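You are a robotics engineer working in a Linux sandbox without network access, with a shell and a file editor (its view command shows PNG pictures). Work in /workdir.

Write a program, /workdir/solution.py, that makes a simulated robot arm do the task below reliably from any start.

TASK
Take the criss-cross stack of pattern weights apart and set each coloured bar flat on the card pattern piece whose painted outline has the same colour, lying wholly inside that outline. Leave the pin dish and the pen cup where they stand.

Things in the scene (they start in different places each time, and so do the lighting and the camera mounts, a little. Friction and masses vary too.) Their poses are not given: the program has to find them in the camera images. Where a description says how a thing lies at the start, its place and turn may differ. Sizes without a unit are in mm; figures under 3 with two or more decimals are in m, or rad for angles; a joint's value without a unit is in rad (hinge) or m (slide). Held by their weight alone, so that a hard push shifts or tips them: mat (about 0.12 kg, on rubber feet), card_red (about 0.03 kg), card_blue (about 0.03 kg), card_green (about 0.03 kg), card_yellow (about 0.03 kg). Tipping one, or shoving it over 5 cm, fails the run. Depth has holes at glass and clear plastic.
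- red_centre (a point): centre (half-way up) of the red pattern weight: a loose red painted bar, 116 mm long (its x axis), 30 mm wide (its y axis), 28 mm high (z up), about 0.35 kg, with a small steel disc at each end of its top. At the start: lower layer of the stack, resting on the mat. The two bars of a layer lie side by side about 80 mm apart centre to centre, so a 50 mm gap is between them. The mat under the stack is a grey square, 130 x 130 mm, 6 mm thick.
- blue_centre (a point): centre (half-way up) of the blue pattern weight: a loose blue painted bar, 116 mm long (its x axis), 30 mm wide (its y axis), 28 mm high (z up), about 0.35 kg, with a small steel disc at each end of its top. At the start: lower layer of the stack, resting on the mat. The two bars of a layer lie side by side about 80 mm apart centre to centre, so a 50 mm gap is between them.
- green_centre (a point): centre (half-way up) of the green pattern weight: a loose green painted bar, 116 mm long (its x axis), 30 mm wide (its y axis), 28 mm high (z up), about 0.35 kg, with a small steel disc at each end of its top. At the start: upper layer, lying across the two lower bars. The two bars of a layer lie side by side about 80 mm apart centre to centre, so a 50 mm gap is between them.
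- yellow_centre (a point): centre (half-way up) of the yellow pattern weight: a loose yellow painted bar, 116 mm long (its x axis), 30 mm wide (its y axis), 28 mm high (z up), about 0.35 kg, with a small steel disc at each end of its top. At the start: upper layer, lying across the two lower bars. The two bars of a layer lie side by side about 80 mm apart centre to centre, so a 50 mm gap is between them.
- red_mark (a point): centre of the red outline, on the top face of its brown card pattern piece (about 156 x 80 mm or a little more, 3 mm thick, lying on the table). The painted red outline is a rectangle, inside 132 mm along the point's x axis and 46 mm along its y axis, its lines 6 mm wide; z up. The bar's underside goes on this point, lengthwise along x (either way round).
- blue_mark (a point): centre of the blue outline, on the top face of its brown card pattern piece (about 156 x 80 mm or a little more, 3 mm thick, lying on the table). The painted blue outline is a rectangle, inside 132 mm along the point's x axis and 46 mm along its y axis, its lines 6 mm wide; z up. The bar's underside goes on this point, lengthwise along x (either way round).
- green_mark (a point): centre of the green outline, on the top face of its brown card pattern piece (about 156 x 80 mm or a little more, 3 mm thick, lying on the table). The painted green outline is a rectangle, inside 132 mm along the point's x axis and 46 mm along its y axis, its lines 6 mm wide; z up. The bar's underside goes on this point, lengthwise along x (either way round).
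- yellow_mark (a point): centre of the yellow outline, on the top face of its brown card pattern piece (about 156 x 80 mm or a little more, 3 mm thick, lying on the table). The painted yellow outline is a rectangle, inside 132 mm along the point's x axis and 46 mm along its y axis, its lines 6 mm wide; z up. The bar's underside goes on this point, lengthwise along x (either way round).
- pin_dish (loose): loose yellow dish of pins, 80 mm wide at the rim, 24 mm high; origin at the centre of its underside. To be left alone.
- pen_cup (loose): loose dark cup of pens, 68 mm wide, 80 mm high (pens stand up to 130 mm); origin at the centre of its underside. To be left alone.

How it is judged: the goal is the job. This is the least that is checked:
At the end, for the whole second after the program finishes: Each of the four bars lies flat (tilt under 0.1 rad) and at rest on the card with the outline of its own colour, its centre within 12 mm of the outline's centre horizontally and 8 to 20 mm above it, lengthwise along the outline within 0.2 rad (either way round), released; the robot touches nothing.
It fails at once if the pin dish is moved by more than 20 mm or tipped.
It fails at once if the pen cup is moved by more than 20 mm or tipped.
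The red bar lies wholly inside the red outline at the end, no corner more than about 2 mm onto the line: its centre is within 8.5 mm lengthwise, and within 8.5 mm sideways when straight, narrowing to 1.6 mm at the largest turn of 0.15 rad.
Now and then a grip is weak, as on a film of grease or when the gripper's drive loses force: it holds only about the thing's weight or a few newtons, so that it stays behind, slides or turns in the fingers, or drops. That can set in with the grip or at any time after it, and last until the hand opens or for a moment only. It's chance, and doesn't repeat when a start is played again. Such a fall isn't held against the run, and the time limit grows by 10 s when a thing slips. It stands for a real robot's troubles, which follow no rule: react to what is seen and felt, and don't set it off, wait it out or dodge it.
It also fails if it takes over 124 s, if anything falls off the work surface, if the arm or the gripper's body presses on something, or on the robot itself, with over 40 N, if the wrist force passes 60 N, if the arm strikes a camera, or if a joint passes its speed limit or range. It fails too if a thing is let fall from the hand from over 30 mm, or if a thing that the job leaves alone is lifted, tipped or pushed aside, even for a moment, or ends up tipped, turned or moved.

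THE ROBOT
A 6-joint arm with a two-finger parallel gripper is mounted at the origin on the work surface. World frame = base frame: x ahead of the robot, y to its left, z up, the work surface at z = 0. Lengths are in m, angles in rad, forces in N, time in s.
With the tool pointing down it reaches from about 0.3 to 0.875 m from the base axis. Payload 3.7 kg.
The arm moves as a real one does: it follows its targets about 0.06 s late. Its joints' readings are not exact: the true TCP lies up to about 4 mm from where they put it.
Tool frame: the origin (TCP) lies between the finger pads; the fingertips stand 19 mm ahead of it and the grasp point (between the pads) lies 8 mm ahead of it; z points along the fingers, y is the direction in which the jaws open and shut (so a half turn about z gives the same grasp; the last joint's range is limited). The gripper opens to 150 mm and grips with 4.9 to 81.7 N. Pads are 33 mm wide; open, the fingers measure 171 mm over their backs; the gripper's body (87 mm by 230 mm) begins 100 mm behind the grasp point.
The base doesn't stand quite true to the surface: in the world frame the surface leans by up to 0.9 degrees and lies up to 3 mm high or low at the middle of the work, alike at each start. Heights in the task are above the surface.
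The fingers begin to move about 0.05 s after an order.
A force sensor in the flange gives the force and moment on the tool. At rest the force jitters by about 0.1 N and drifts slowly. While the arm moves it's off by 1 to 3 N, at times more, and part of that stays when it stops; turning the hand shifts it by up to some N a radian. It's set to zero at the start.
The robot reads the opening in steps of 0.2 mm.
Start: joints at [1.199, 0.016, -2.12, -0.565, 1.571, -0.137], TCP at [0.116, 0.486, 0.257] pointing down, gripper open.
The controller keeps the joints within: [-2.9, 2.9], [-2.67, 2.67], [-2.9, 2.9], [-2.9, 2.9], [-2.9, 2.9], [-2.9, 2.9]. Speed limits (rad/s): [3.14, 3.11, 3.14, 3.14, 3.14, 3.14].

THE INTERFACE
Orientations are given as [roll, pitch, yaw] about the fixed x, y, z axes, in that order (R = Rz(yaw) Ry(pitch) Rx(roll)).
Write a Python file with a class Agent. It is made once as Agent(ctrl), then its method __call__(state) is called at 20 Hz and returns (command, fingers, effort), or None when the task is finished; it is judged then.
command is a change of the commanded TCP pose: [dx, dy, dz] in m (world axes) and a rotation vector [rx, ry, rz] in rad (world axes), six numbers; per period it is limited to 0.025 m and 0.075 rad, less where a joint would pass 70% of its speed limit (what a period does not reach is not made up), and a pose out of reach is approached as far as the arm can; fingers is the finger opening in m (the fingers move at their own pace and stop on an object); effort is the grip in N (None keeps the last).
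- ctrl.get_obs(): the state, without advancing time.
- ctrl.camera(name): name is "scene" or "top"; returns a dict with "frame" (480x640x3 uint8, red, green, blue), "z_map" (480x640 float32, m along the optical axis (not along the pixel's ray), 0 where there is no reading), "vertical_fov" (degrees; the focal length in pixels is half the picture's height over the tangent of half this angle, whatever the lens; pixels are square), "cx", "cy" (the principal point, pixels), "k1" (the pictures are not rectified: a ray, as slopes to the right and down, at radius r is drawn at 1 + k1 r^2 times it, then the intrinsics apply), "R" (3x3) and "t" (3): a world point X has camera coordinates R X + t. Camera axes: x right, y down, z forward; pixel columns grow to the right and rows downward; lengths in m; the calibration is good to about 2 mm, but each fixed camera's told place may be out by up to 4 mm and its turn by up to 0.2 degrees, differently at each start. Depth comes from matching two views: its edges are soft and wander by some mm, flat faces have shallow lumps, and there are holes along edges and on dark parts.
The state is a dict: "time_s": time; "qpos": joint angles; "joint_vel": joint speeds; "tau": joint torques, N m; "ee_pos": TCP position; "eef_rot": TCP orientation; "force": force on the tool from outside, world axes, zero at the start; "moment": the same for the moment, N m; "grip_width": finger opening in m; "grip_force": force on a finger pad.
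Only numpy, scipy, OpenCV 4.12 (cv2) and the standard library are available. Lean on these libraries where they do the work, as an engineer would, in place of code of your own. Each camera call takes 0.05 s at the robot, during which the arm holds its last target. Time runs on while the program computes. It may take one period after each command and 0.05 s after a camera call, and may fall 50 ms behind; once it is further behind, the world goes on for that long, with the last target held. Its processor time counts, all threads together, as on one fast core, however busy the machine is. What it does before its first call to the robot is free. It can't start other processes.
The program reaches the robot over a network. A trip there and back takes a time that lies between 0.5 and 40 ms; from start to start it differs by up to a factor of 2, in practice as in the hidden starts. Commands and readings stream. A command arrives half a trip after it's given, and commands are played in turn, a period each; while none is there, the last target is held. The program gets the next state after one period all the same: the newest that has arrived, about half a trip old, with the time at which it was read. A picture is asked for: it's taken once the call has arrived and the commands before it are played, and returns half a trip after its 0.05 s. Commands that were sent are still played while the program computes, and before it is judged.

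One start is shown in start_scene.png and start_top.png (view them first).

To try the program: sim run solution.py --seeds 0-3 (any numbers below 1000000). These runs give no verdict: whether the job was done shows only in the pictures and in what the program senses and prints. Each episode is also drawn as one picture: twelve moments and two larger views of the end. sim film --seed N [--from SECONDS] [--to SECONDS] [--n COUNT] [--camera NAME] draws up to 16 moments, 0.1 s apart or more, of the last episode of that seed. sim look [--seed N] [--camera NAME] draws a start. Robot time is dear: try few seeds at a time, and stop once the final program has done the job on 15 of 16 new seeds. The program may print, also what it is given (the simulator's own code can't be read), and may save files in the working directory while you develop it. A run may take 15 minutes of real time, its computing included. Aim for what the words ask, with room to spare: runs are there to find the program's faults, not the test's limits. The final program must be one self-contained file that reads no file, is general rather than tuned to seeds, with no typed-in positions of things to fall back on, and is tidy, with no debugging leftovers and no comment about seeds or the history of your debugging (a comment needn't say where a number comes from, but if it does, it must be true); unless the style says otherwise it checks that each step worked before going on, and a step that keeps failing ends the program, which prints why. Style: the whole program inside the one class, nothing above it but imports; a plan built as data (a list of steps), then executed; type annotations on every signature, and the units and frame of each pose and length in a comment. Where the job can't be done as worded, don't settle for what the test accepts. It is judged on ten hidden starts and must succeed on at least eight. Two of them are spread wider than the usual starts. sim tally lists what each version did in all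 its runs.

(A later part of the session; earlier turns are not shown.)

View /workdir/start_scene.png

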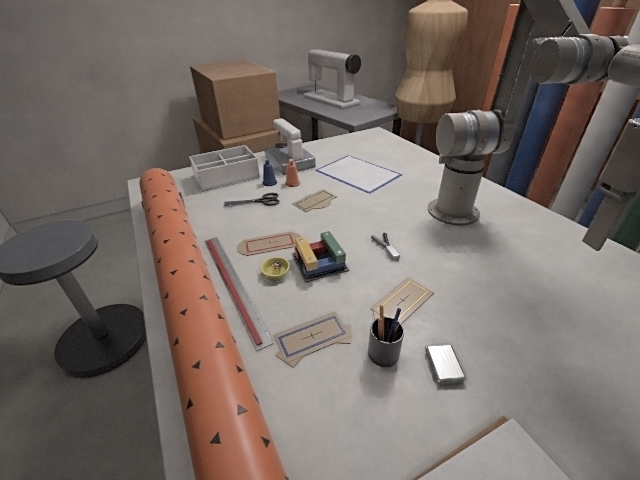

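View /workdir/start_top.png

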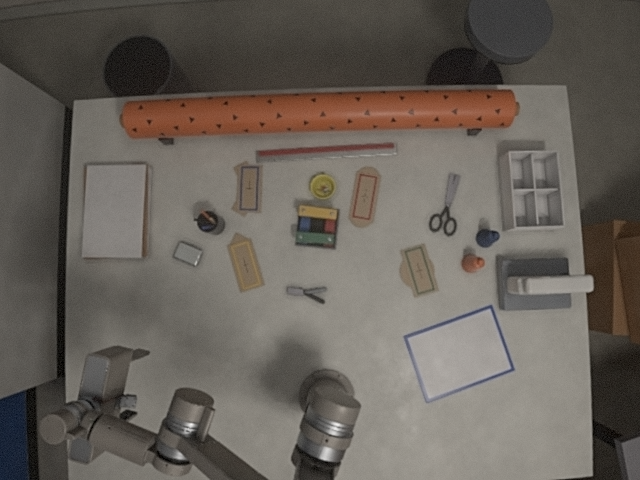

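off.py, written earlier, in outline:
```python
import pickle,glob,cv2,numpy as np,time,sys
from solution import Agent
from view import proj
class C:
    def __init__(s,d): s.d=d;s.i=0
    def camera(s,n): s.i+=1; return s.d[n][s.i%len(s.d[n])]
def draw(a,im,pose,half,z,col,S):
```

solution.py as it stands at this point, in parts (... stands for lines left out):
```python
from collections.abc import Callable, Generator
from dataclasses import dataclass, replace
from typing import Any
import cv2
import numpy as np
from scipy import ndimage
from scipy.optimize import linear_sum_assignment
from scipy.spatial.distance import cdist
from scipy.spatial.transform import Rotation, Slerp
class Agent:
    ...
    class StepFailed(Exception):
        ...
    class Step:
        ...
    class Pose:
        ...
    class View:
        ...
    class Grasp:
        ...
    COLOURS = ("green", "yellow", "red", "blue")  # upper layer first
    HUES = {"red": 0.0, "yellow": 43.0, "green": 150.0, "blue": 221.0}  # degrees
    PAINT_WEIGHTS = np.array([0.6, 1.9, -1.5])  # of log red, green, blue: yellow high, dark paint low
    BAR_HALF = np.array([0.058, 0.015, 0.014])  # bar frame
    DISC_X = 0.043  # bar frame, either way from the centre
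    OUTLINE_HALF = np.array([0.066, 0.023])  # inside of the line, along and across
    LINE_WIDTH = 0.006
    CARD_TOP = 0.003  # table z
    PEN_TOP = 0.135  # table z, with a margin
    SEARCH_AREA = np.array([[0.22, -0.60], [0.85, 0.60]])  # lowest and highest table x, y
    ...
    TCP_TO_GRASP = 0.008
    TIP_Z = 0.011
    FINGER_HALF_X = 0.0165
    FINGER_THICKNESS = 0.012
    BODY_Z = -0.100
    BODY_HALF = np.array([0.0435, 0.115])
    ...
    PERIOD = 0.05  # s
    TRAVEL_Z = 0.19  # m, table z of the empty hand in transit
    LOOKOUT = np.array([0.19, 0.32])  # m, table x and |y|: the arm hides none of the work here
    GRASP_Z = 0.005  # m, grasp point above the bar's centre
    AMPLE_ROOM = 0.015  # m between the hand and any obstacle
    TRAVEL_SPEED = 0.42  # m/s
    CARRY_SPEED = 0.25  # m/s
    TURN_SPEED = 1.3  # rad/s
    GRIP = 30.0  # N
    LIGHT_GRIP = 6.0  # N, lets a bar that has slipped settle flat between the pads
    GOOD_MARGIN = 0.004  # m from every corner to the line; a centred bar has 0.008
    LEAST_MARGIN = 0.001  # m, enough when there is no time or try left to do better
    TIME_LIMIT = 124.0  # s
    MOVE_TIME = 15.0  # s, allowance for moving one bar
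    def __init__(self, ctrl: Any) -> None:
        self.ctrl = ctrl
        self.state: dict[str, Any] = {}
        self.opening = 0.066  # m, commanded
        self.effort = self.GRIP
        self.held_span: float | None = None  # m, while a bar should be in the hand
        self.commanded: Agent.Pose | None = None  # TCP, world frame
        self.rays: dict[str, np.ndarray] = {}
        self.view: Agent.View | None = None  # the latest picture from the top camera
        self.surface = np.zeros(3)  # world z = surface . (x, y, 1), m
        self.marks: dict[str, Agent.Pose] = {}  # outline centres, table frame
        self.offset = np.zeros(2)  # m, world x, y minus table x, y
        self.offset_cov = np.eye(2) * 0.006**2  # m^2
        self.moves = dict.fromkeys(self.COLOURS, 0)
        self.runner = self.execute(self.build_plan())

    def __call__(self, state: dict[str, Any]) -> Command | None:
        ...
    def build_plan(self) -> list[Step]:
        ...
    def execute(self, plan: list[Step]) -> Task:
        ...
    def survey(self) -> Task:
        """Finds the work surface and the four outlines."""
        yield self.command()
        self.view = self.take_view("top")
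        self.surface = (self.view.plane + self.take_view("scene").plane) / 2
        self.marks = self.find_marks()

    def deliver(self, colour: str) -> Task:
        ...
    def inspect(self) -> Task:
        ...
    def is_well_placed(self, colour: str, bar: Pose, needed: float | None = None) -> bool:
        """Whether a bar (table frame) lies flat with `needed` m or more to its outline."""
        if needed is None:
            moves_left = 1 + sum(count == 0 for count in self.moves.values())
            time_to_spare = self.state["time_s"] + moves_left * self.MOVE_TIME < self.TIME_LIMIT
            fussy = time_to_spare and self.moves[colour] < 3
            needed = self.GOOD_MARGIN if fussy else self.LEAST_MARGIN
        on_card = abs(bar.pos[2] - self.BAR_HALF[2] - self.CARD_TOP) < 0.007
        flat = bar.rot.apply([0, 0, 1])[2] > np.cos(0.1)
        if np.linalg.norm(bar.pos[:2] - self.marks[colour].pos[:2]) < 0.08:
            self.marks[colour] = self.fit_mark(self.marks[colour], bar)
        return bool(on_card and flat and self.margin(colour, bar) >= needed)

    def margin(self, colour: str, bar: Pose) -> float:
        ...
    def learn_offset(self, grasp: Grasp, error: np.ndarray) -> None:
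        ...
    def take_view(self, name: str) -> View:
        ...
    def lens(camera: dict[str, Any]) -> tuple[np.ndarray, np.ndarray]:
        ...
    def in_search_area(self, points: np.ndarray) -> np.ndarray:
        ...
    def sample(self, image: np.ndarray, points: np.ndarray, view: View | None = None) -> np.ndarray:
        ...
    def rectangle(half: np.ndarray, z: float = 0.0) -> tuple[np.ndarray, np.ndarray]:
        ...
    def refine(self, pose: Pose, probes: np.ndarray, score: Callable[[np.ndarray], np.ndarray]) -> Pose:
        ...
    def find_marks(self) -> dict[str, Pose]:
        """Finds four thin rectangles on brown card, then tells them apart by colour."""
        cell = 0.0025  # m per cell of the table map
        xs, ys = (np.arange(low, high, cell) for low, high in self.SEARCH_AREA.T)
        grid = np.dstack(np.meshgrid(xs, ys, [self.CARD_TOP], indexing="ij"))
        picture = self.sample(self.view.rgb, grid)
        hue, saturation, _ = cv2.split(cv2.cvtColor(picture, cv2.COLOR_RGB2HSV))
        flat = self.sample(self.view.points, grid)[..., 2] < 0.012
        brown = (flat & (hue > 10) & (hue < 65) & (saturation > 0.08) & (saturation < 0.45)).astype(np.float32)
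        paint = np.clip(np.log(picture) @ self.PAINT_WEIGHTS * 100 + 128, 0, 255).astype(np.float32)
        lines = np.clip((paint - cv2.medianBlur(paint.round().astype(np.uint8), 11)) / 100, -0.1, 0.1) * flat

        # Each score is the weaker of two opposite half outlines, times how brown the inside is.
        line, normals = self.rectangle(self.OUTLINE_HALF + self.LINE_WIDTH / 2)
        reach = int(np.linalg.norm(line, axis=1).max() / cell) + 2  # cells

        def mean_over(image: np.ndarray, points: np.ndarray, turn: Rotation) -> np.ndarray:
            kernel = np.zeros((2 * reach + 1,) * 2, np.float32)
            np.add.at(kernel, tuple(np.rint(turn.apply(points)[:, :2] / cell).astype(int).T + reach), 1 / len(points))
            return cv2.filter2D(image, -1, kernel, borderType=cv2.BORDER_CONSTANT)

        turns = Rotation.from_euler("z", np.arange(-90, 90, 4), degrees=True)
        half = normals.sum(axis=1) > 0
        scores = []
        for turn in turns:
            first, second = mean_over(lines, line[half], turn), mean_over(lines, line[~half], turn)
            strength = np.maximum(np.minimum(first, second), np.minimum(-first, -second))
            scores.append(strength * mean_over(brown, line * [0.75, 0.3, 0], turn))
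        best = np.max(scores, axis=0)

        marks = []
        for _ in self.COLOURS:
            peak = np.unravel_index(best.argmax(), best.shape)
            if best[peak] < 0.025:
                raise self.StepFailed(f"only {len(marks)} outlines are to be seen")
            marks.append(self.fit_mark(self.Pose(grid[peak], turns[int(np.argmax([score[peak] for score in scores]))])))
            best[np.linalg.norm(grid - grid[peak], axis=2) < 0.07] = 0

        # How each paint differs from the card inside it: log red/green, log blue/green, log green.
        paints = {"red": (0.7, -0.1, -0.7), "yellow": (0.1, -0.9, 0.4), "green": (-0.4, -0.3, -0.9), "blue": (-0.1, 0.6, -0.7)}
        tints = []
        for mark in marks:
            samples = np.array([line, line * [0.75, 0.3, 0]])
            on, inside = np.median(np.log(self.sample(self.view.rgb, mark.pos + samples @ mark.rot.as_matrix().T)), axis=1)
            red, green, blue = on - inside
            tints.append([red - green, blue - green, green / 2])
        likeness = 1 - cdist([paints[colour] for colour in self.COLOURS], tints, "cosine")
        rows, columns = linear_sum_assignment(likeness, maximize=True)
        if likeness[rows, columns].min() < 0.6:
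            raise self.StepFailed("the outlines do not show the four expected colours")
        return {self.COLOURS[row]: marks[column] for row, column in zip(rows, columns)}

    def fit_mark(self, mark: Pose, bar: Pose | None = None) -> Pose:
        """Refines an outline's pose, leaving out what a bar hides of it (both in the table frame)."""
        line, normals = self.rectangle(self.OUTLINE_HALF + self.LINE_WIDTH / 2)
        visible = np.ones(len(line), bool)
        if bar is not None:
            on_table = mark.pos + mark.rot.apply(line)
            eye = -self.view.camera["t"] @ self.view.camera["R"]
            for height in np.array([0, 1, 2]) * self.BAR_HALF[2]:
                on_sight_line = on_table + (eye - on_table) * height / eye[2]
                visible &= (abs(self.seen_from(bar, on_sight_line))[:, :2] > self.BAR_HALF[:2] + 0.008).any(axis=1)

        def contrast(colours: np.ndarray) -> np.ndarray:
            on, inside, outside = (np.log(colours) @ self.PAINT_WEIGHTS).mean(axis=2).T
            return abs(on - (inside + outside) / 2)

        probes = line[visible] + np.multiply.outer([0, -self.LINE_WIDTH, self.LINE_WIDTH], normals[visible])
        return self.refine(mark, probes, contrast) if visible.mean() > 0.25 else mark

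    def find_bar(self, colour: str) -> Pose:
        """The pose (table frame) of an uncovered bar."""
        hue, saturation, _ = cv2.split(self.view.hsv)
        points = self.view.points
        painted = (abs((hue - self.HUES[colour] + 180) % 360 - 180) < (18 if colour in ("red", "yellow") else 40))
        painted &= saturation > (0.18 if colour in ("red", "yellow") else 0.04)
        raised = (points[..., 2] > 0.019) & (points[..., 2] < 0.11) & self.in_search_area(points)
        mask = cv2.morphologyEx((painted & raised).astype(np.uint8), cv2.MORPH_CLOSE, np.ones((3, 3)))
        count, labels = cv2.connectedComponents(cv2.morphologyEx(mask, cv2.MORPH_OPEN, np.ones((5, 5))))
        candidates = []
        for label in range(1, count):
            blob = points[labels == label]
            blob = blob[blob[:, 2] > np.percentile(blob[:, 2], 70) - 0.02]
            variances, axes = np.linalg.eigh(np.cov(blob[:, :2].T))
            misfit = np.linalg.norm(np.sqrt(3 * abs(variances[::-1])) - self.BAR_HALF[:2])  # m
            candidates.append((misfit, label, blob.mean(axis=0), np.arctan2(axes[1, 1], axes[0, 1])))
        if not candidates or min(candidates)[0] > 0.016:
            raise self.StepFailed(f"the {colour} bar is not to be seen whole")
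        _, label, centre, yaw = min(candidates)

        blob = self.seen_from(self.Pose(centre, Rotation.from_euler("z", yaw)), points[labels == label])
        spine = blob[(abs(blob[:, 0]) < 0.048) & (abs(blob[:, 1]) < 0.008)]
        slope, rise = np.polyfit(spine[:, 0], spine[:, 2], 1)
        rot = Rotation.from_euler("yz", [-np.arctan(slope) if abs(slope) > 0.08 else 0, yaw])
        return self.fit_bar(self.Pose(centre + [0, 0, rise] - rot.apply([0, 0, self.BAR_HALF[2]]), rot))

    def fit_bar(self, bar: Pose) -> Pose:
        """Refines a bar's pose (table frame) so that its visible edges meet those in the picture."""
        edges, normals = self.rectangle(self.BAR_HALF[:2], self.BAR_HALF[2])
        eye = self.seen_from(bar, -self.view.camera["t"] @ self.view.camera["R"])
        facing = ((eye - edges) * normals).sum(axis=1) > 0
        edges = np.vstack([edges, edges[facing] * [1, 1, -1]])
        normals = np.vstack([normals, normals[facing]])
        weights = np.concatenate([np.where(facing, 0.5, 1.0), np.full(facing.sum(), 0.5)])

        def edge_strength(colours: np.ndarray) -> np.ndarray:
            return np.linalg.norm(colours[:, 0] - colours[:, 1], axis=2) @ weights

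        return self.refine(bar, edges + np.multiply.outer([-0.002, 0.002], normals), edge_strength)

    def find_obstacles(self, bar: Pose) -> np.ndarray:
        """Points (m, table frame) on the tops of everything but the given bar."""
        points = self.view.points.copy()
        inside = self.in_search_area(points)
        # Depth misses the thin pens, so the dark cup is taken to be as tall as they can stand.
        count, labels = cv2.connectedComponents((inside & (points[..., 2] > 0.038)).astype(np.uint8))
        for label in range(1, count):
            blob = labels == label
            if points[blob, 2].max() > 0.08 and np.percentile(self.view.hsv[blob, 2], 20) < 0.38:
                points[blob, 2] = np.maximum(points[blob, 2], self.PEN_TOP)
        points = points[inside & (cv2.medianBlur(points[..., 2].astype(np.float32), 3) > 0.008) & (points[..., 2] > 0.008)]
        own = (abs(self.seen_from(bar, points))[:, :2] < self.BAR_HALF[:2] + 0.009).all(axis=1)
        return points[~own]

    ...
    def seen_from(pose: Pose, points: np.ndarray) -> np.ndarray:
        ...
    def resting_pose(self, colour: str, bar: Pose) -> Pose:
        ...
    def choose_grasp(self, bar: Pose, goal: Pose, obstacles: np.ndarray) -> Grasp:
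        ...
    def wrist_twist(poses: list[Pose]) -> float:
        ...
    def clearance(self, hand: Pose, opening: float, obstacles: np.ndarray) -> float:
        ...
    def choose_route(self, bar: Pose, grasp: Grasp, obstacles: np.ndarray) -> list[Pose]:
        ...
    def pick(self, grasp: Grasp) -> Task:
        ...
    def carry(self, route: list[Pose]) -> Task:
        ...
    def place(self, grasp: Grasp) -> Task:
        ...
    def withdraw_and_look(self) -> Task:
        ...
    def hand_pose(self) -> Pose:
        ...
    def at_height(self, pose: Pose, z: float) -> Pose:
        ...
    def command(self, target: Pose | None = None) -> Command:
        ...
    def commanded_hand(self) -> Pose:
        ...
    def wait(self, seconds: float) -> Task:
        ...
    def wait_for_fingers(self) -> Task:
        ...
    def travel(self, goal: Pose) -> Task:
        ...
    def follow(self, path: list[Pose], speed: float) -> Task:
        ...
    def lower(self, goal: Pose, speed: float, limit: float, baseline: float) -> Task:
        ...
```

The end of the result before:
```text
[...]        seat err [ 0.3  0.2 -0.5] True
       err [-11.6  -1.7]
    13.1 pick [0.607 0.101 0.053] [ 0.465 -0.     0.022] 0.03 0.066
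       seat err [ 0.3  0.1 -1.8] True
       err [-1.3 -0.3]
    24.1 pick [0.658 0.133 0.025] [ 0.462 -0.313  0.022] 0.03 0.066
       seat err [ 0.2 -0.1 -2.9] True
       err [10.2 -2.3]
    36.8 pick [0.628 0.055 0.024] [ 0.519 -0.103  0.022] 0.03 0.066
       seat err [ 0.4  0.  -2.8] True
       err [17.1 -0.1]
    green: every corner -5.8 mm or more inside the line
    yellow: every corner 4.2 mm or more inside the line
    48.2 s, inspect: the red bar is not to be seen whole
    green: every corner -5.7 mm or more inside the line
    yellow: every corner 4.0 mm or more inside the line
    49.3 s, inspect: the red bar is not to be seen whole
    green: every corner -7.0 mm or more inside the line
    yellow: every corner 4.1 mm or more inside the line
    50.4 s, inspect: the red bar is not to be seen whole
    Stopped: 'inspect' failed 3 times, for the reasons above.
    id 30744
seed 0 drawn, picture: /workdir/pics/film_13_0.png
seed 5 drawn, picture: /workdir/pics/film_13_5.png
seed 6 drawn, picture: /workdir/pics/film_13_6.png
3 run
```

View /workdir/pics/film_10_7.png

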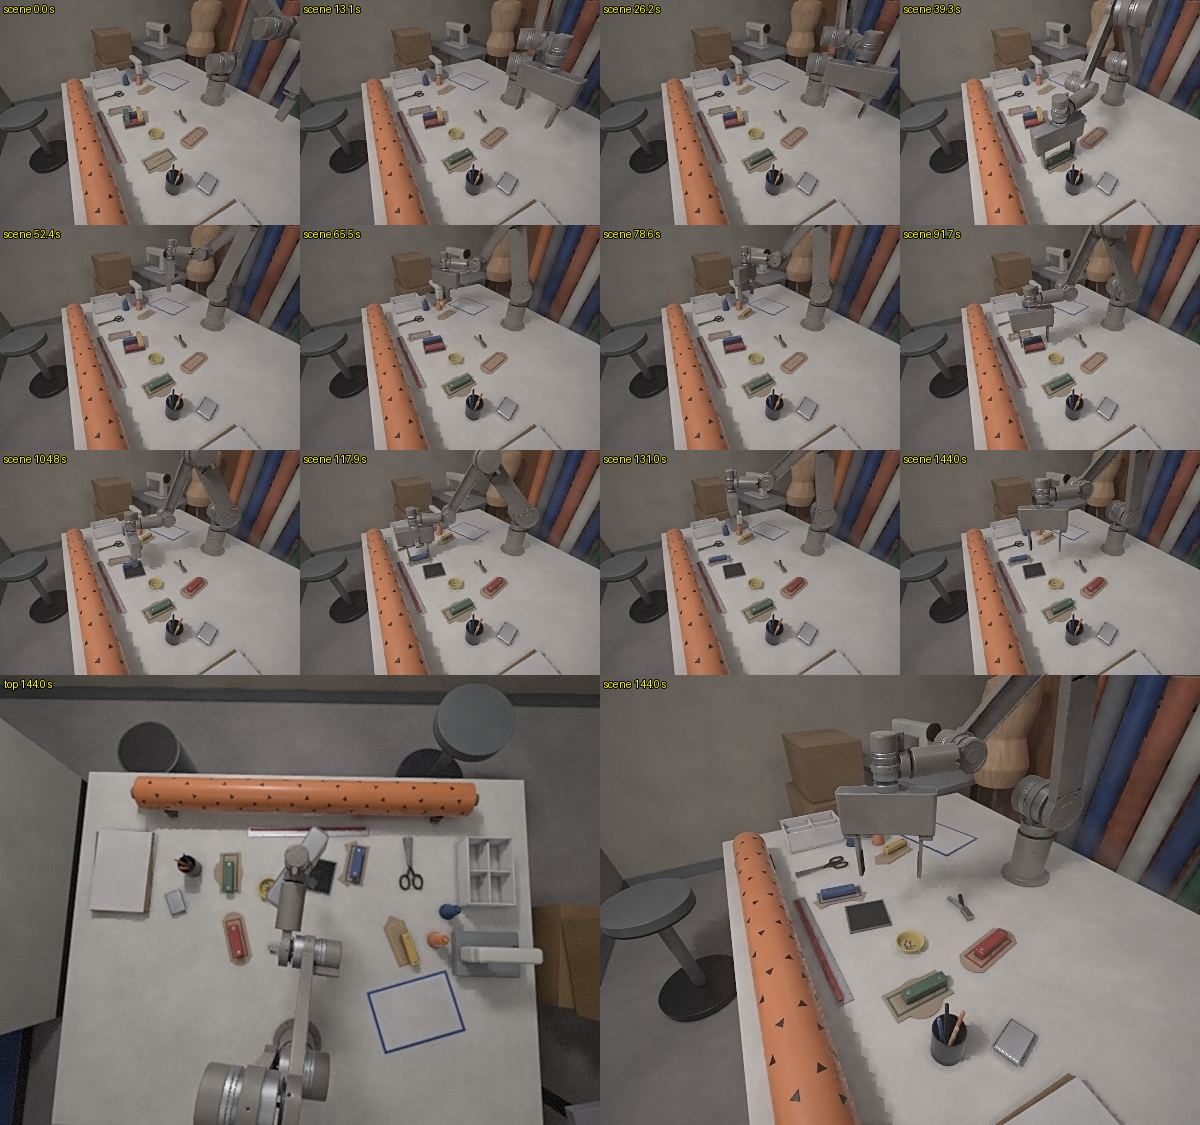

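```bash
cd /workdir; cat > t2.py <<'E'
from off import *
tiles=[]
for fn in (sys.argv[1:] or sorted(glob.glob('data/r_*.pkl'))):
    d=pickle.load(open(fn,'rb'));tops=[v[2] for v in d['views'] if v[0]=='top']
    a=Agent(C({'top':tops[0]}));a.view=a.take_view('top');a.marks=a.find_marks()
    for k,c in [(2,'red'),(2,'blue')]+[(len(tops)-1,c) for c in a.COLOURS]:
        a.ctrl=C({'top':tops[k]});a.view=a.take_view('top');got=[]
        def ff(b,*x): got.append(b);return Agent.fit_bar(a,b,*x)
        a.fit_bar=ff
        try: b=a.find_bar(c)
        except Exception as e: print(e);b=a.marks[c];got=[b]
        S=5;im=cv2.resize(np.clip(a.view.rgb*210,0,255).astype(np.uint8),None,fx=S,fy=S,interpolation=cv2.INTER_CUBIC)
        u,v=(proj(a.view.camera,b.pos)*S).astype(int);w=np.s_[v-150:v+150,u-90:u+90];raw=im[w].copy()
        draw(a,im,got[0],a.BAR_HALF[:2],.014,(0,255,255),S);draw(a,im,b,a.BAR_HALF[:2],.014,(255,0,255),S)
        m=a.fit_mark(a.marks[c],b) if k>2 else a.marks[c];draw(a,im,m,a.OUTLINE_HALF+.003,0,(255,255,255),S)
        if k>2: print(fn,c,'mark moved',(a.seen_from(a.marks[c],m.pos)*1000).round(1),'bar',(a.seen_from(a.marks[c],b.pos)*1000).round(1),'refine',(a.seen_from(got[0],b.pos)*1000).round(1))
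        tiles.append(np.vstack([raw,im[w]]))
cv2.imwrite('pics/a.png',np.vstack([np.hstack(tiles[i:i+6]) for i in range(0,len(tiles),6)])[...,::-1])
E
python3 t2.py
```

View /workdir/pics/a.png

```text
data/r_12298.pkl green mark moved [0.3 1.1 0. ] bar [-5.9  5.2 12.5] refine [-1.6 -2.4  0. ]
data/r_12298.pkl yellow mark moved [4.6 7.  0. ] bar [ 3.5  2.8 11.8] refine [-0.9 -0.3  0. ]
data/r_12298.pkl red mark moved [ 0.3 -0.1  0. ] bar [ 1.5  0.2 13.4] refine [-1.  5.  0.]
data/r_12298.pkl blue mark moved [ 0.1 -0.2  0. ] bar [ 9.5 -4.5 14.8] refine [-5.9 -0.7  0. ]
data/r_19681.pkl green mark moved [0.2 0.3 0. ] bar [16.7 13.  12.5] refine [ 1.7 -6.5  0. ]
data/r_19681.pkl yellow mark moved [ 0.8 -0.9  0. ] bar [-5.3  4.4 13.6] refine [ 1.2 -1.5  0. ]
data/r_19681.pkl red mark moved [-1.4  1.4  0. ] bar [-7.3  6.8 12.6] refine [ 6.  -5.2  0. ]
data/r_19681.pkl blue mark moved [-0.   0.7  0. ] bar [ 3.4  6.1 14.7] refine [-2.6 -2.7  0. ]
data/r_30744.pkl green mark moved [0.8 0.3 0. ] bar [-14.2   8.   14.2] refine [ 4.9 -7.9  0. ]
data/r_30744.pkl yellow mark moved [ 0.  -0.2  0. ] bar [-3.9 -0.3 14.3] refine [-2.9 -1.2  0. ]
the red bar is not to be seen whole
data/r_30744.pkl red mark moved [ 0.1 -0.4  0. ] bar [0. 0. 0.] refine [0. 0. 0.]
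data/r_30744.pkl blue mark moved [0. 0. 0.] bar [18.  -5.5 11.7] refine [-4.9  5.9  0. ]
```

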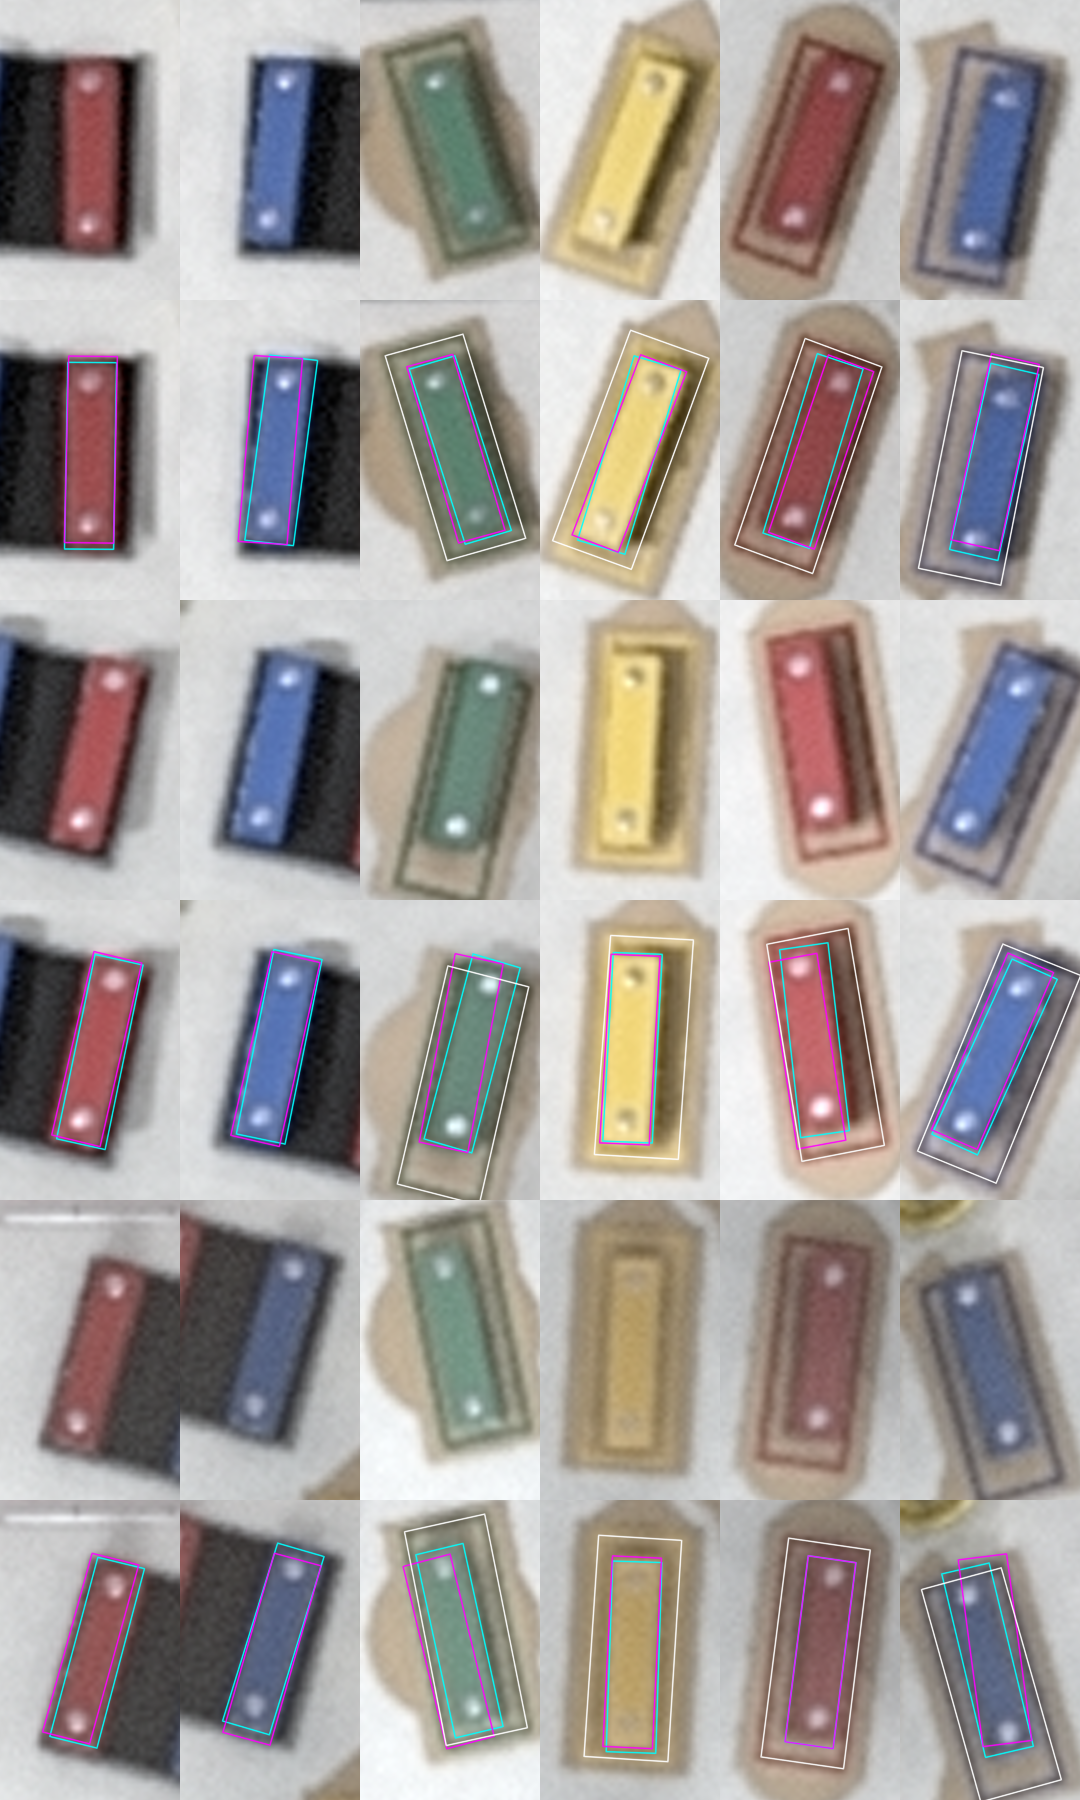

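```bash
cd /workdir; python3 - <<'E'
s=open('solution.py').read()
def rep(a,b):
    global s
    assert a in s,a
    s=s.replace(a,b)
def cut(a,b,new):
    global s
    i=s.index(a);j=s.index(b,i);s=s[:i]+new+s[j:]
cut('    def fit_bar','    def find_obstacles','''    def disc_probes(self) -> np.ndarray:
        """Points (m, bar frame) on the two steel discs, and as many on the paint round them."""
        angles = np.linspace(0, 2 * np.pi, 16, endpoint=False)
        ring = np.column_stack([np.cos(angles), np.sin(angles), 0 * angles])
        radii = (np.tile([[0.0015], [0.004]], (8, 1)), 0.0095)
        centres = [[sign * self.DISC_X, 0, self.BAR_HALF[2]] for sign in (-1, 1)]
        return np.array([np.vstack([centre + radius * ring for centre in centres]) for radius in radii])

    def paint_of(self, bar: Pose) -> np.ndarray:
        """The colour seen in the middle of the top of a bar (table frame)."""
        middle, _ = self.rectangle(np.array([0.03, 0.007]), self.BAR_HALF[2])
        return np.median(self.sample(self.view.rgb, bar.pos + bar.rot.apply(middle)[None])[0], axis=0)

    @staticmethod
    def unlikeness(colours: np.ndarray, paint: np.ndarray) -> np.ndarray:
        """0 where a colour is the paint's, rising to 1 where it is plainly another."""
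        return np.tanh(np.linalg.norm(np.log(colours / paint), axis=-1) / 0.4)

    def fit_bar(self, bar: Pose) -> Pose:
        """Refines a bar's pose (table frame) on the edges and the discs of its top."""
        edges, normals = self.rectangle(self.BAR_HALF[:2], self.BAR_HALF[2])
        discs = self.disc_probes()
        probes = np.hstack([edges + np.multiply.outer([0.003, -0.003], normals), discs])
        weights = np.concatenate([np.full(len(edges), 1 / len(edges)), np.full(discs.shape[1], 1 / discs.shape[1])])
        paint = self.paint_of(bar)

        def contrast(colours: np.ndarray) -> np.ndarray:
            unlike = self.unlikeness(colours, paint)
            return (unlike[:, 0] - unlike[:, 1]) @ weights

        return self.refine(bar, probes, contrast)

''')
rep("def fit_mark(self, mark: Pose, bar","def fit_mark(self, mark: Pose, light: bool, bar")
rep('''            on, inside, outside = (np.log(colours) @ self.PAINT_WEIGHTS).mean(axis=2).T
            return abs(on - (inside + outside) / 2)
''','''            paint = np.log(colours) @ self.PAINT_WEIGHTS * (1 if light else -1)
            ridge = paint[:, 0] - paint[:, 1:].max(axis=1)  # a shadow's edge makes no ridge
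            return np.tanh(np.maximum(ridge, 0) / 0.2).mean(axis=1)
''')
rep("self.fit_mark(self.marks[colour], bar)",'self.fit_mark(self.marks[colour], colour == "yellow", bar)')
rep("np.maximum(np.minimum(first, second), np.minimum(-first, -second))","np.median([first, second, 0 * first], axis=0)")
rep("np.median([first, second, 0 * first], axis=0)","np.clip(0, np.minimum(first, second), np.maximum(first, second))")
rep("        best = np.max(scores, axis=0)","        scores = np.dstack(scores)\n        best = abs(scores).max(axis=2)")
rep("            marks.append(self.fit_mark(self.Pose(grid[peak], turns[int(np.argmax([score[peak] for score in scores]))])))",
"            index = int(abs(scores[peak]).argmax())\n            marks.append(self.fit_mark(self.Pose(grid[peak], turns[index]), light=scores[peak][index] > 0))")
rep('(18 if colour in','(21 if colour in')
rep('(0.18 if colour in','(0.1 if colour in')
rep("0.025:\n                raise","0.04:\n                raise")
open('solution.py','w').write(s)
E
sed -i "s/a.fit_mark(a.marks\[c\],b)/a.fit_mark(a.marks[c],c=='yellow',b)/" t2.py
sed -i "s/^        tiles.append/        u_=a.unlikeness(a.sample(a.view.rgb,b.pos+a.disc_probes()@b.rot.as_matrix().T),a.paint_of(b)).mean(1);print('      disc',c,u_.round(2))\n&/" t2.py
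python3 t2.py
```

View /workdir/pics/a.png

```text
      disc red [0.95 0.36]
      disc blue [0.95 0.33]
data/r_12298.pkl green mark moved [0.4 2.5 0. ] bar [-5.9  5.  12.5] refine [-1.6 -2.1  0. ]
      disc green [0.85 0.21]
data/r_12298.pkl yellow mark moved [ 1.4 -3.1  0. ] bar [ 3.7  2.9 11.8] refine [-1.1 -0.3  0. ]
      disc yellow [0.59 0.31]
data/r_12298.pkl red mark moved [ 0.3 -0.3  0. ] bar [ 2.   1.9 13.4] refine [-1.9  3.2  0. ]
      disc red [0.98 0.36]
data/r_12298.pkl blue mark moved [ 0.2 -0.7  0. ] bar [-1.2 -3.8 14.8] refine [ 4.8 -1.2  0. ]
      disc blue [0.94 0.33]
      disc red [0.98 0.4 ]
      disc blue [0.95 0.28]
data/r_19681.pkl green mark moved [-0.5  1.   0. ] bar [16.8  5.3 12.5] refine [1.3 1.1 0. ]
      disc green [0.97 0.18]
data/r_19681.pkl yellow mark moved [-0.5 -3.5  0. ] bar [-4.5  4.2 13.6] refine [ 0.7 -1.3  0. ]
      disc yellow [0.6  0.33]
data/r_19681.pkl red mark moved [0.6 2.  0. ] bar [ 1.   4.6 12.6] refine [-2.1 -3.4  0. ]
      disc red [0.98 0.39]
data/r_19681.pkl blue mark moved [0.5 1.2 0. ] bar [ 2.2  5.6 14.7] refine [-1.1 -2.   0. ]
      disc blue [0.95 0.31]
      disc red [0.97 0.31]
      disc blue [0.96 0.25]
data/r_30744.pkl green mark moved [0.2 0.7 0. ] bar [-6.5  1.3 14.2] refine [-2.9 -0.9  0. ]
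      disc green [0.85 0.18]
data/r_30744.pkl yellow mark moved [-0.4 -0.3  0. ] bar [-4.3 -0.1 14.3] refine [-2.5 -1.4  0. ]
      disc yellow [0.37 0.31]
data/r_30744.pkl red mark moved [ 0.8 -0.8  0. ] bar [ 3.6 -1.2 13.2] refine [-2.4  2.5  0. ]
      disc red [0.95 0.37]
data/r_30744.pkl blue mark moved [0. 0. 0.] bar [11.6  0.3 11.7] refine [1.7 0.3 0. ]
      disc blue [0.97 0.25]
```

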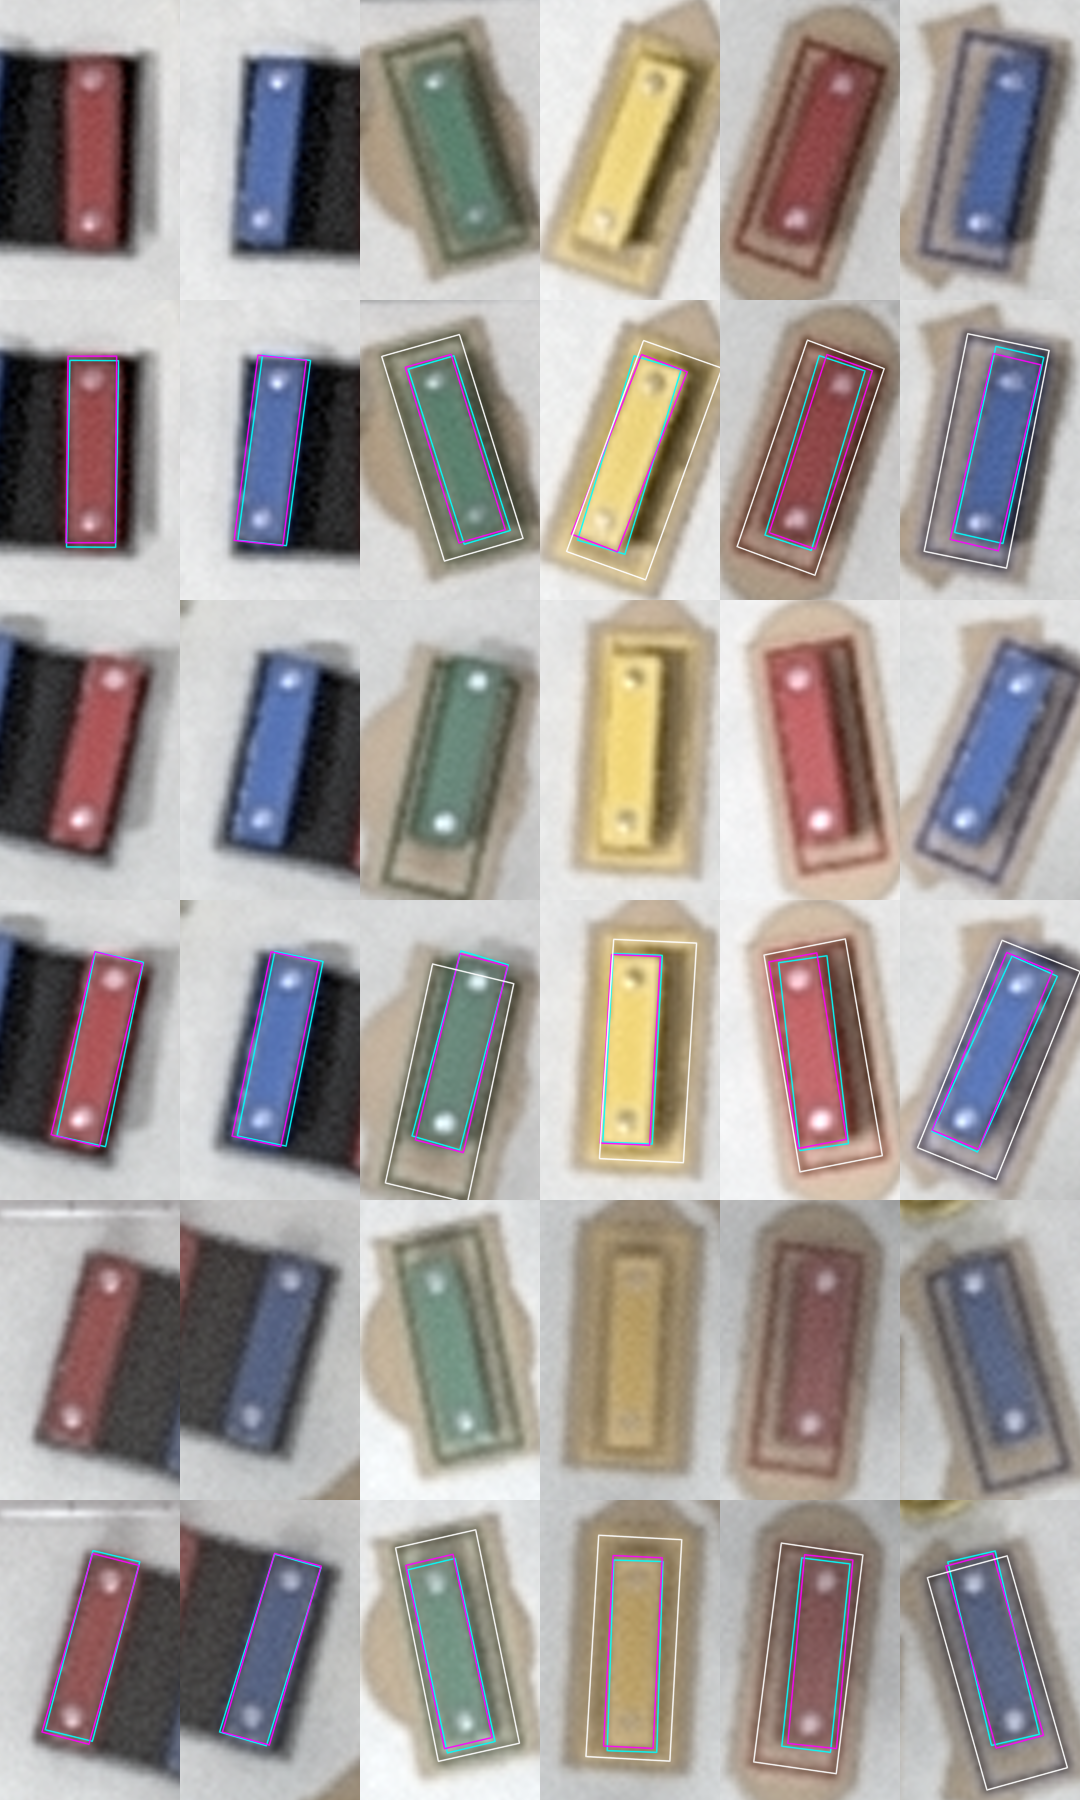

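```bash
cd /workdir; python3 - <<'E'
s=open('solution.py').read()
def rep(a,b):
    global s
    assert a in s,a
    s=s.replace(a,b)
def cut(a,b,new):
    global s
    i=s.index(a);j=s.index(b,i);s=s[:i]+new+s[j:]
cut('    def fit_mark','    def find_bar','''    def fit_mark(self, mark: Pose, light: bool) -> Pose:
        """Refines the pose (table frame) of an outline that is lighter, or else darker, than its card."""
        line, normals = self.rectangle(self.OUTLINE_HALF + self.LINE_WIDTH / 2)

        def contrast(colours: np.ndarray) -> np.ndarray:
            on, inside, outside = (np.log(colours) @ self.PAINT_WEIGHTS).mean(axis=2).T
            return (on - (inside + outside) / 2) * (1 if light else -1)

        return self.refine(mark, line + np.multiply.outer([0, -self.LINE_WIDTH, self.LINE_WIDTH], normals), contrast)

    def track_mark(self, colour: str) -> Pose:
        """An outline's pose now (table frame), from matching its card to the survey's picture.

        The match is on brownness, which shadows hardly change, and keeps clear of raised things.
        """
        first, mark = self.surveyed_marks[colour], self.marks[colour]
        probes = np.mgrid[-0.1:0.101:0.005, -0.05:0.051:0.005, 0:1].reshape(3, 1, -1).transpose(1, 2, 0)  # m, outline frame
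        clear = np.ones(probes.shape[1], bool)
        for view, pose in ((self.surveyed_view, first), (self.view, mark)):
            raised = cv2.dilate(cv2.medianBlur(view.points[..., 2].astype(np.float32), 3), np.ones((5, 5)))
            clear &= self.sample(raised, pose.pos + probes @ pose.rot.as_matrix().T, view)[0] < 0.012
        probes = probes[:, clear]
        before = self.sample(self.surveyed_view.rgb, first.pos + probes @ first.rot.as_matrix().T, self.surveyed_view)

        def match(colours: np.ndarray) -> np.ndarray:
            change = np.log(colours[:, 0] / before) @ [1, 0, -1]
            return -np.log1p(((change - np.median(change, axis=1, keepdims=True)) / 0.03) ** 2).mean(axis=1)

        for _ in range(4):
            previous, mark = mark, self.refine(mark, probes, match)
            if np.linalg.norm(mark.pos - previous.pos) < 0.003:
                break
        return mark

''')
rep('''        if np.linalg.norm(bar.pos[:2] - self.marks[colour].pos[:2]) < 0.08:
            self.marks[colour] = self.fit_mark(self.marks[colour], colour == "yellow", bar)
''','''        self.marks[colour] = self.track_mark(colour)
''')
rep("        self.marks = self.find_marks()\n","        self.marks = self.find_marks()\n        self.surveyed_view, self.surveyed_marks = self.view, dict(self.marks)\n")
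rep("        self.offset = np.zeros(2)","        self.surveyed_view: Agent.View | None = None  # with the cards still bare\n        self.surveyed_marks: dict[str, Agent.Pose] = {}  # outline centres then, table frame\n        self.offset = np.zeros(2)")
cut("        own = (abs","    @staticmethod\n    def seen_from",'''        # Soft depth edges smear the bar along the camera's lines of sight.
        eye = -self.view.camera["t"] @ self.view.camera["R"]
        level_with_top = points + (eye - points) * (bar.pos[2] + self.BAR_HALF[2] - points[:, 2:]) / (eye[2] - points[:, 2:])
        own = (abs(self.seen_from(bar, np.array([points, level_with_top])))[..., :2] < self.BAR_HALF[:2] + 0.009).all(axis=2)
        return points[~own.any(axis=0)]

''')
open('solution.py','w').write(s)
E
sed -i "s/a.fit_mark(a.marks\[c\],c=='yellow',b)/a.track_mark(c)/; s/a.marks=a.find_marks()/&;a.surveyed_view=a.view;a.surveyed_marks=dict(a.marks)/" t2.py
python3 t2.py | grep mark; cat solution.py logtail.py > dbg.py; sim run dbg.py --seeds 0,7,3
```

```text
data/r_12298.pkl green mark moved [0.1 0.2 0. ] bar [-5.9  5.  12.5] refine [-1.6 -2.1  0. ]
data/r_12298.pkl yellow mark moved [-0.1  0.2  0. ] bar [ 3.7  2.9 11.8] refine [-1.1 -0.3  0. ]
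data/r_12298.pkl red mark moved [ 0.1 -0.2  0. ] bar [ 2.3  2.  13.4] refine [-1.9  3.2  0. ]
data/r_12298.pkl blue mark moved [0. 0. 0.] bar [-1.2 -3.8 14.8] refine [ 4.8 -1.2  0. ]
data/r_19681.pkl green mark moved [0.2 0.1 0. ] bar [16.8  5.3 12.5] refine [1.3 1.1 0. ]
data/r_19681.pkl yellow mark moved [-0.3  0.4  0. ] bar [-4.8  4.2 13.6] refine [ 0.7 -1.3  0. ]
data/r_19681.pkl red mark moved [-0.2  0.5  0. ] bar [ 0.8  4.7 12.6] refine [-2.1 -3.4  0. ]
data/r_19681.pkl blue mark moved [0.2 0.1 0. ] bar [ 1.9  5.5 14.7] refine [-1.1 -2.   0. ]
data/r_30744.pkl green mark moved [-0.5 -0.3  0. ] bar [-6.3  1.2 14.2] refine [-2.9 -0.9  0. ]
data/r_30744.pkl yellow mark moved [-0.2 -0.   0. ] bar [-4.3 -0.1 14.3] refine [-2.5 -1.4  0. ]
data/r_30744.pkl red mark moved [0. 0. 0.] bar [ 3.6 -1.3 13.2] refine [-2.4  2.5  0. ]
data/r_30744.pkl blue mark moved [-0.2  0.1  0. ] bar [11.5  0.4 11.7] refine [1.7 0.3 0. ]
seed 0: ran (68.22 s, 0.89 s of it while the program computed)
  peaks (forces smoothed over 0.04 s; joint_speed as a share of its limit): {'wrist_N': 14.14, 'joint_speed': 0.55}
  printed:
    0.0 pick [ 0.531 -0.151  0.052] [ 0.384 -0.358  0.022] 0.03 0.066
       seat err [ 0.3 -0.2 -2.2] True
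       err [9.1 2.3] offset [-4.6 -3.5]
    12.8 s, deliver green: it lies 0.0 mm inside the line
    14.0 pick [ 0.393 -0.356  0.021] [ 0.384 -0.358  0.022] 0.03 0.066
       seat err [ 0.3 -0.2 -2.3] True
       err [ 2.5 -0.2] offset [-4.5 -3.8]
    21.9 pick [ 0.609 -0.168  0.053] [0.568 0.128 0.022] 0.03 0.066
       seat err [ 0.3  0.1 -1.8] True
       err [-2.8  0.1] offset [-2.9 -4.5]
    33.5 pick [ 0.564 -0.197  0.024] [0.513 0.305 0.022] 0.116 0.146
       seat err [ 0.4  0.3 -3.6] True
       err [-0.3 -0.6] offset [-2.8 -4.4]
    46.5 pick [ 0.58  -0.121  0.025] [0.467 0.013 0.022] 0.116 0.146
       seat err [ 0.4  0.  -2.4] True
       err [ 1.1 -0.9] offset [-3.4 -4.1]
    57.2 pick [ 0.393 -0.36   0.021] [ 0.384 -0.358  0.022] 0.03 0.066
       seat err [ 0.3 -0.2 -1.8] True
       err [ 2.5 -0.3] offset [-3.4 -4.3]
    green: every corner 5.4 mm or more inside the line
    yellow: every corner 2.9 mm or more inside the line
    red: every corner 5.7 mm or more inside the line
    blue: every corner 5.1 mm or more inside the line
    Done after 66.6 s.
    id 19681
seed 7: ran (60.68 s, 1.03 s of it while the program computed)
  peaks (forces smoothed over 0.04 s; joint_speed as a share of its limit): {'wrist_N': 14.6, 'joint_speed': 0.69}
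  printed:
    0.1 pick [ 0.643 -0.065  0.053] [0.603 0.266 0.022] 0.116 0.146
       seat err [ 0.5  0.1 -0.9] True
       err [-3.2 -4.3] offset [3.2 1.4]
    15.2 s, deliver green: it lies 3.6 mm inside the line
    16.3 pick [0.6   0.261 0.021] [0.603 0.266 0.022] 0.116 0.146
       seat err [ 0.4  0.3 -1.5] True
       err [0.1 1. ] offset [3.1 1.5]
    25.2 pick [ 0.567 -0.05   0.052] [ 0.362 -0.37   0.022] 0.03 0.066
       seat err [ 0.3 -0.1 -2.8] True
       err [1.6 2. ] offset [2.5 1.3]
    37.1 pick [ 0.613 -0.02   0.023] [0.36  0.229 0.022] 0.116 0.146
       seat err [0.3 0.3 3.1] True
       err [ 1.5 -2.1] offset [1.5 1.1]
    48.3 pick [ 0.597 -0.094  0.025] [ 0.648 -0.202  0.022] 0.116 0.146
       seat err [ 0.5 -0.  -0.9] True
       err [0.2 1. ] offset [1.5 1.1]
    green: every corner 4.3 mm or more inside the line
    yellow: every corner 2.1 mm or more inside the line
    red: every corner 5.2 mm or more inside the line
    blue: every corner 6.7 mm or more inside the line
    Done after 59.1 s.
    id 12532
seed 3: stopped at 70.04 s: the program stopped with an error, or used up its computing time (70.04 s, 0.94 s of it while the program computed)
  peaks (forces smoothed over 0.04 s; joint_speed as a share of its limit): {'wrist_N': 8.6, 'joint_speed': 0.58}
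  printed:
    Traceback (most recent call last):
      File "/workdir/dbg.py", line 680, in __call__
        pickle.dump(dict(log=s.log,views=s.views),open('data/r_%s.pkl'%s.id,'wb'));print('id',s.id)
        ~~~~~~~~~~~^^^^^^^^^^^^^^^^^^^^^^^^^^^^^^^^^^^^^^^^^^^^^^^^^^^^^^^^^^^^^^^
    OSError: [Errno 27] File too large
    0.0 pick [0.464 0.268 0.052] [ 0.65  -0.235  0.022] 0.03 0.066
       seat err [0.3 0.  3.1] True
       err [3.6 1.8] offset [-5.1 -1.8]
    12.8 s, deliver green: it lies 3.7 mm inside the line
    13.9 pick [ 0.654 -0.233  0.021] [ 0.65  -0.235  0.022] 0.03 0.066
       seat err [ 0.4 -0.  -3. ] True
       err [0.3 0.6] offset [-5.2 -2.1]
    23.2 pick [0.383 0.276 0.053] [ 0.511 -0.361  0.022] 0.03 0.066
       seat err [ 0.5 -0.2 -1. ] True
       err [-5.   0.4] offset [-2.2 -1.1]
    36.0 s, deliver yellow: it lies 2.9 mm inside the line
    37.2 pick [ 0.506 -0.36   0.022] [ 0.511 -0.361  0.022] 0.116 0.146
       seat err [ 0.5 -0.   0.7] True
       err [ 1.1 -1.5] offset [-2.9 -0.9]
    45.6 pick [0.425 0.311 0.025] [ 0.571 -0.08   0.022] 0.03 0.066
       seat err [ 0.3  0.1 -2.4] True
       err [ 2.3 -1.6] offset [-2.8 -0.1]
    58.6 pick [0.422 0.233 0.025] [0.611 0.131 0.022] 0.03 0.066
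       seat err [ 0.5  0.2 -1. ] True
       err [0.9 0.7] offset [-2.8 -0.4]
    green: every corner 2.2 mm or more inside the line
    yellow: every corner 2.7 mm or more inside the line
    red: every corner 3.9 mm or more inside the line
    blue: every corner 7.0 mm or more inside the line
    Done after 69.7 s.
seed 0 drawn, picture: /workdir/pics/film_16_0.png
seed 3 drawn, picture: /workdir/pics/film_16_3.png
seed 7 drawn, picture: /workdir/pics/film_16_7.png
3 run
```

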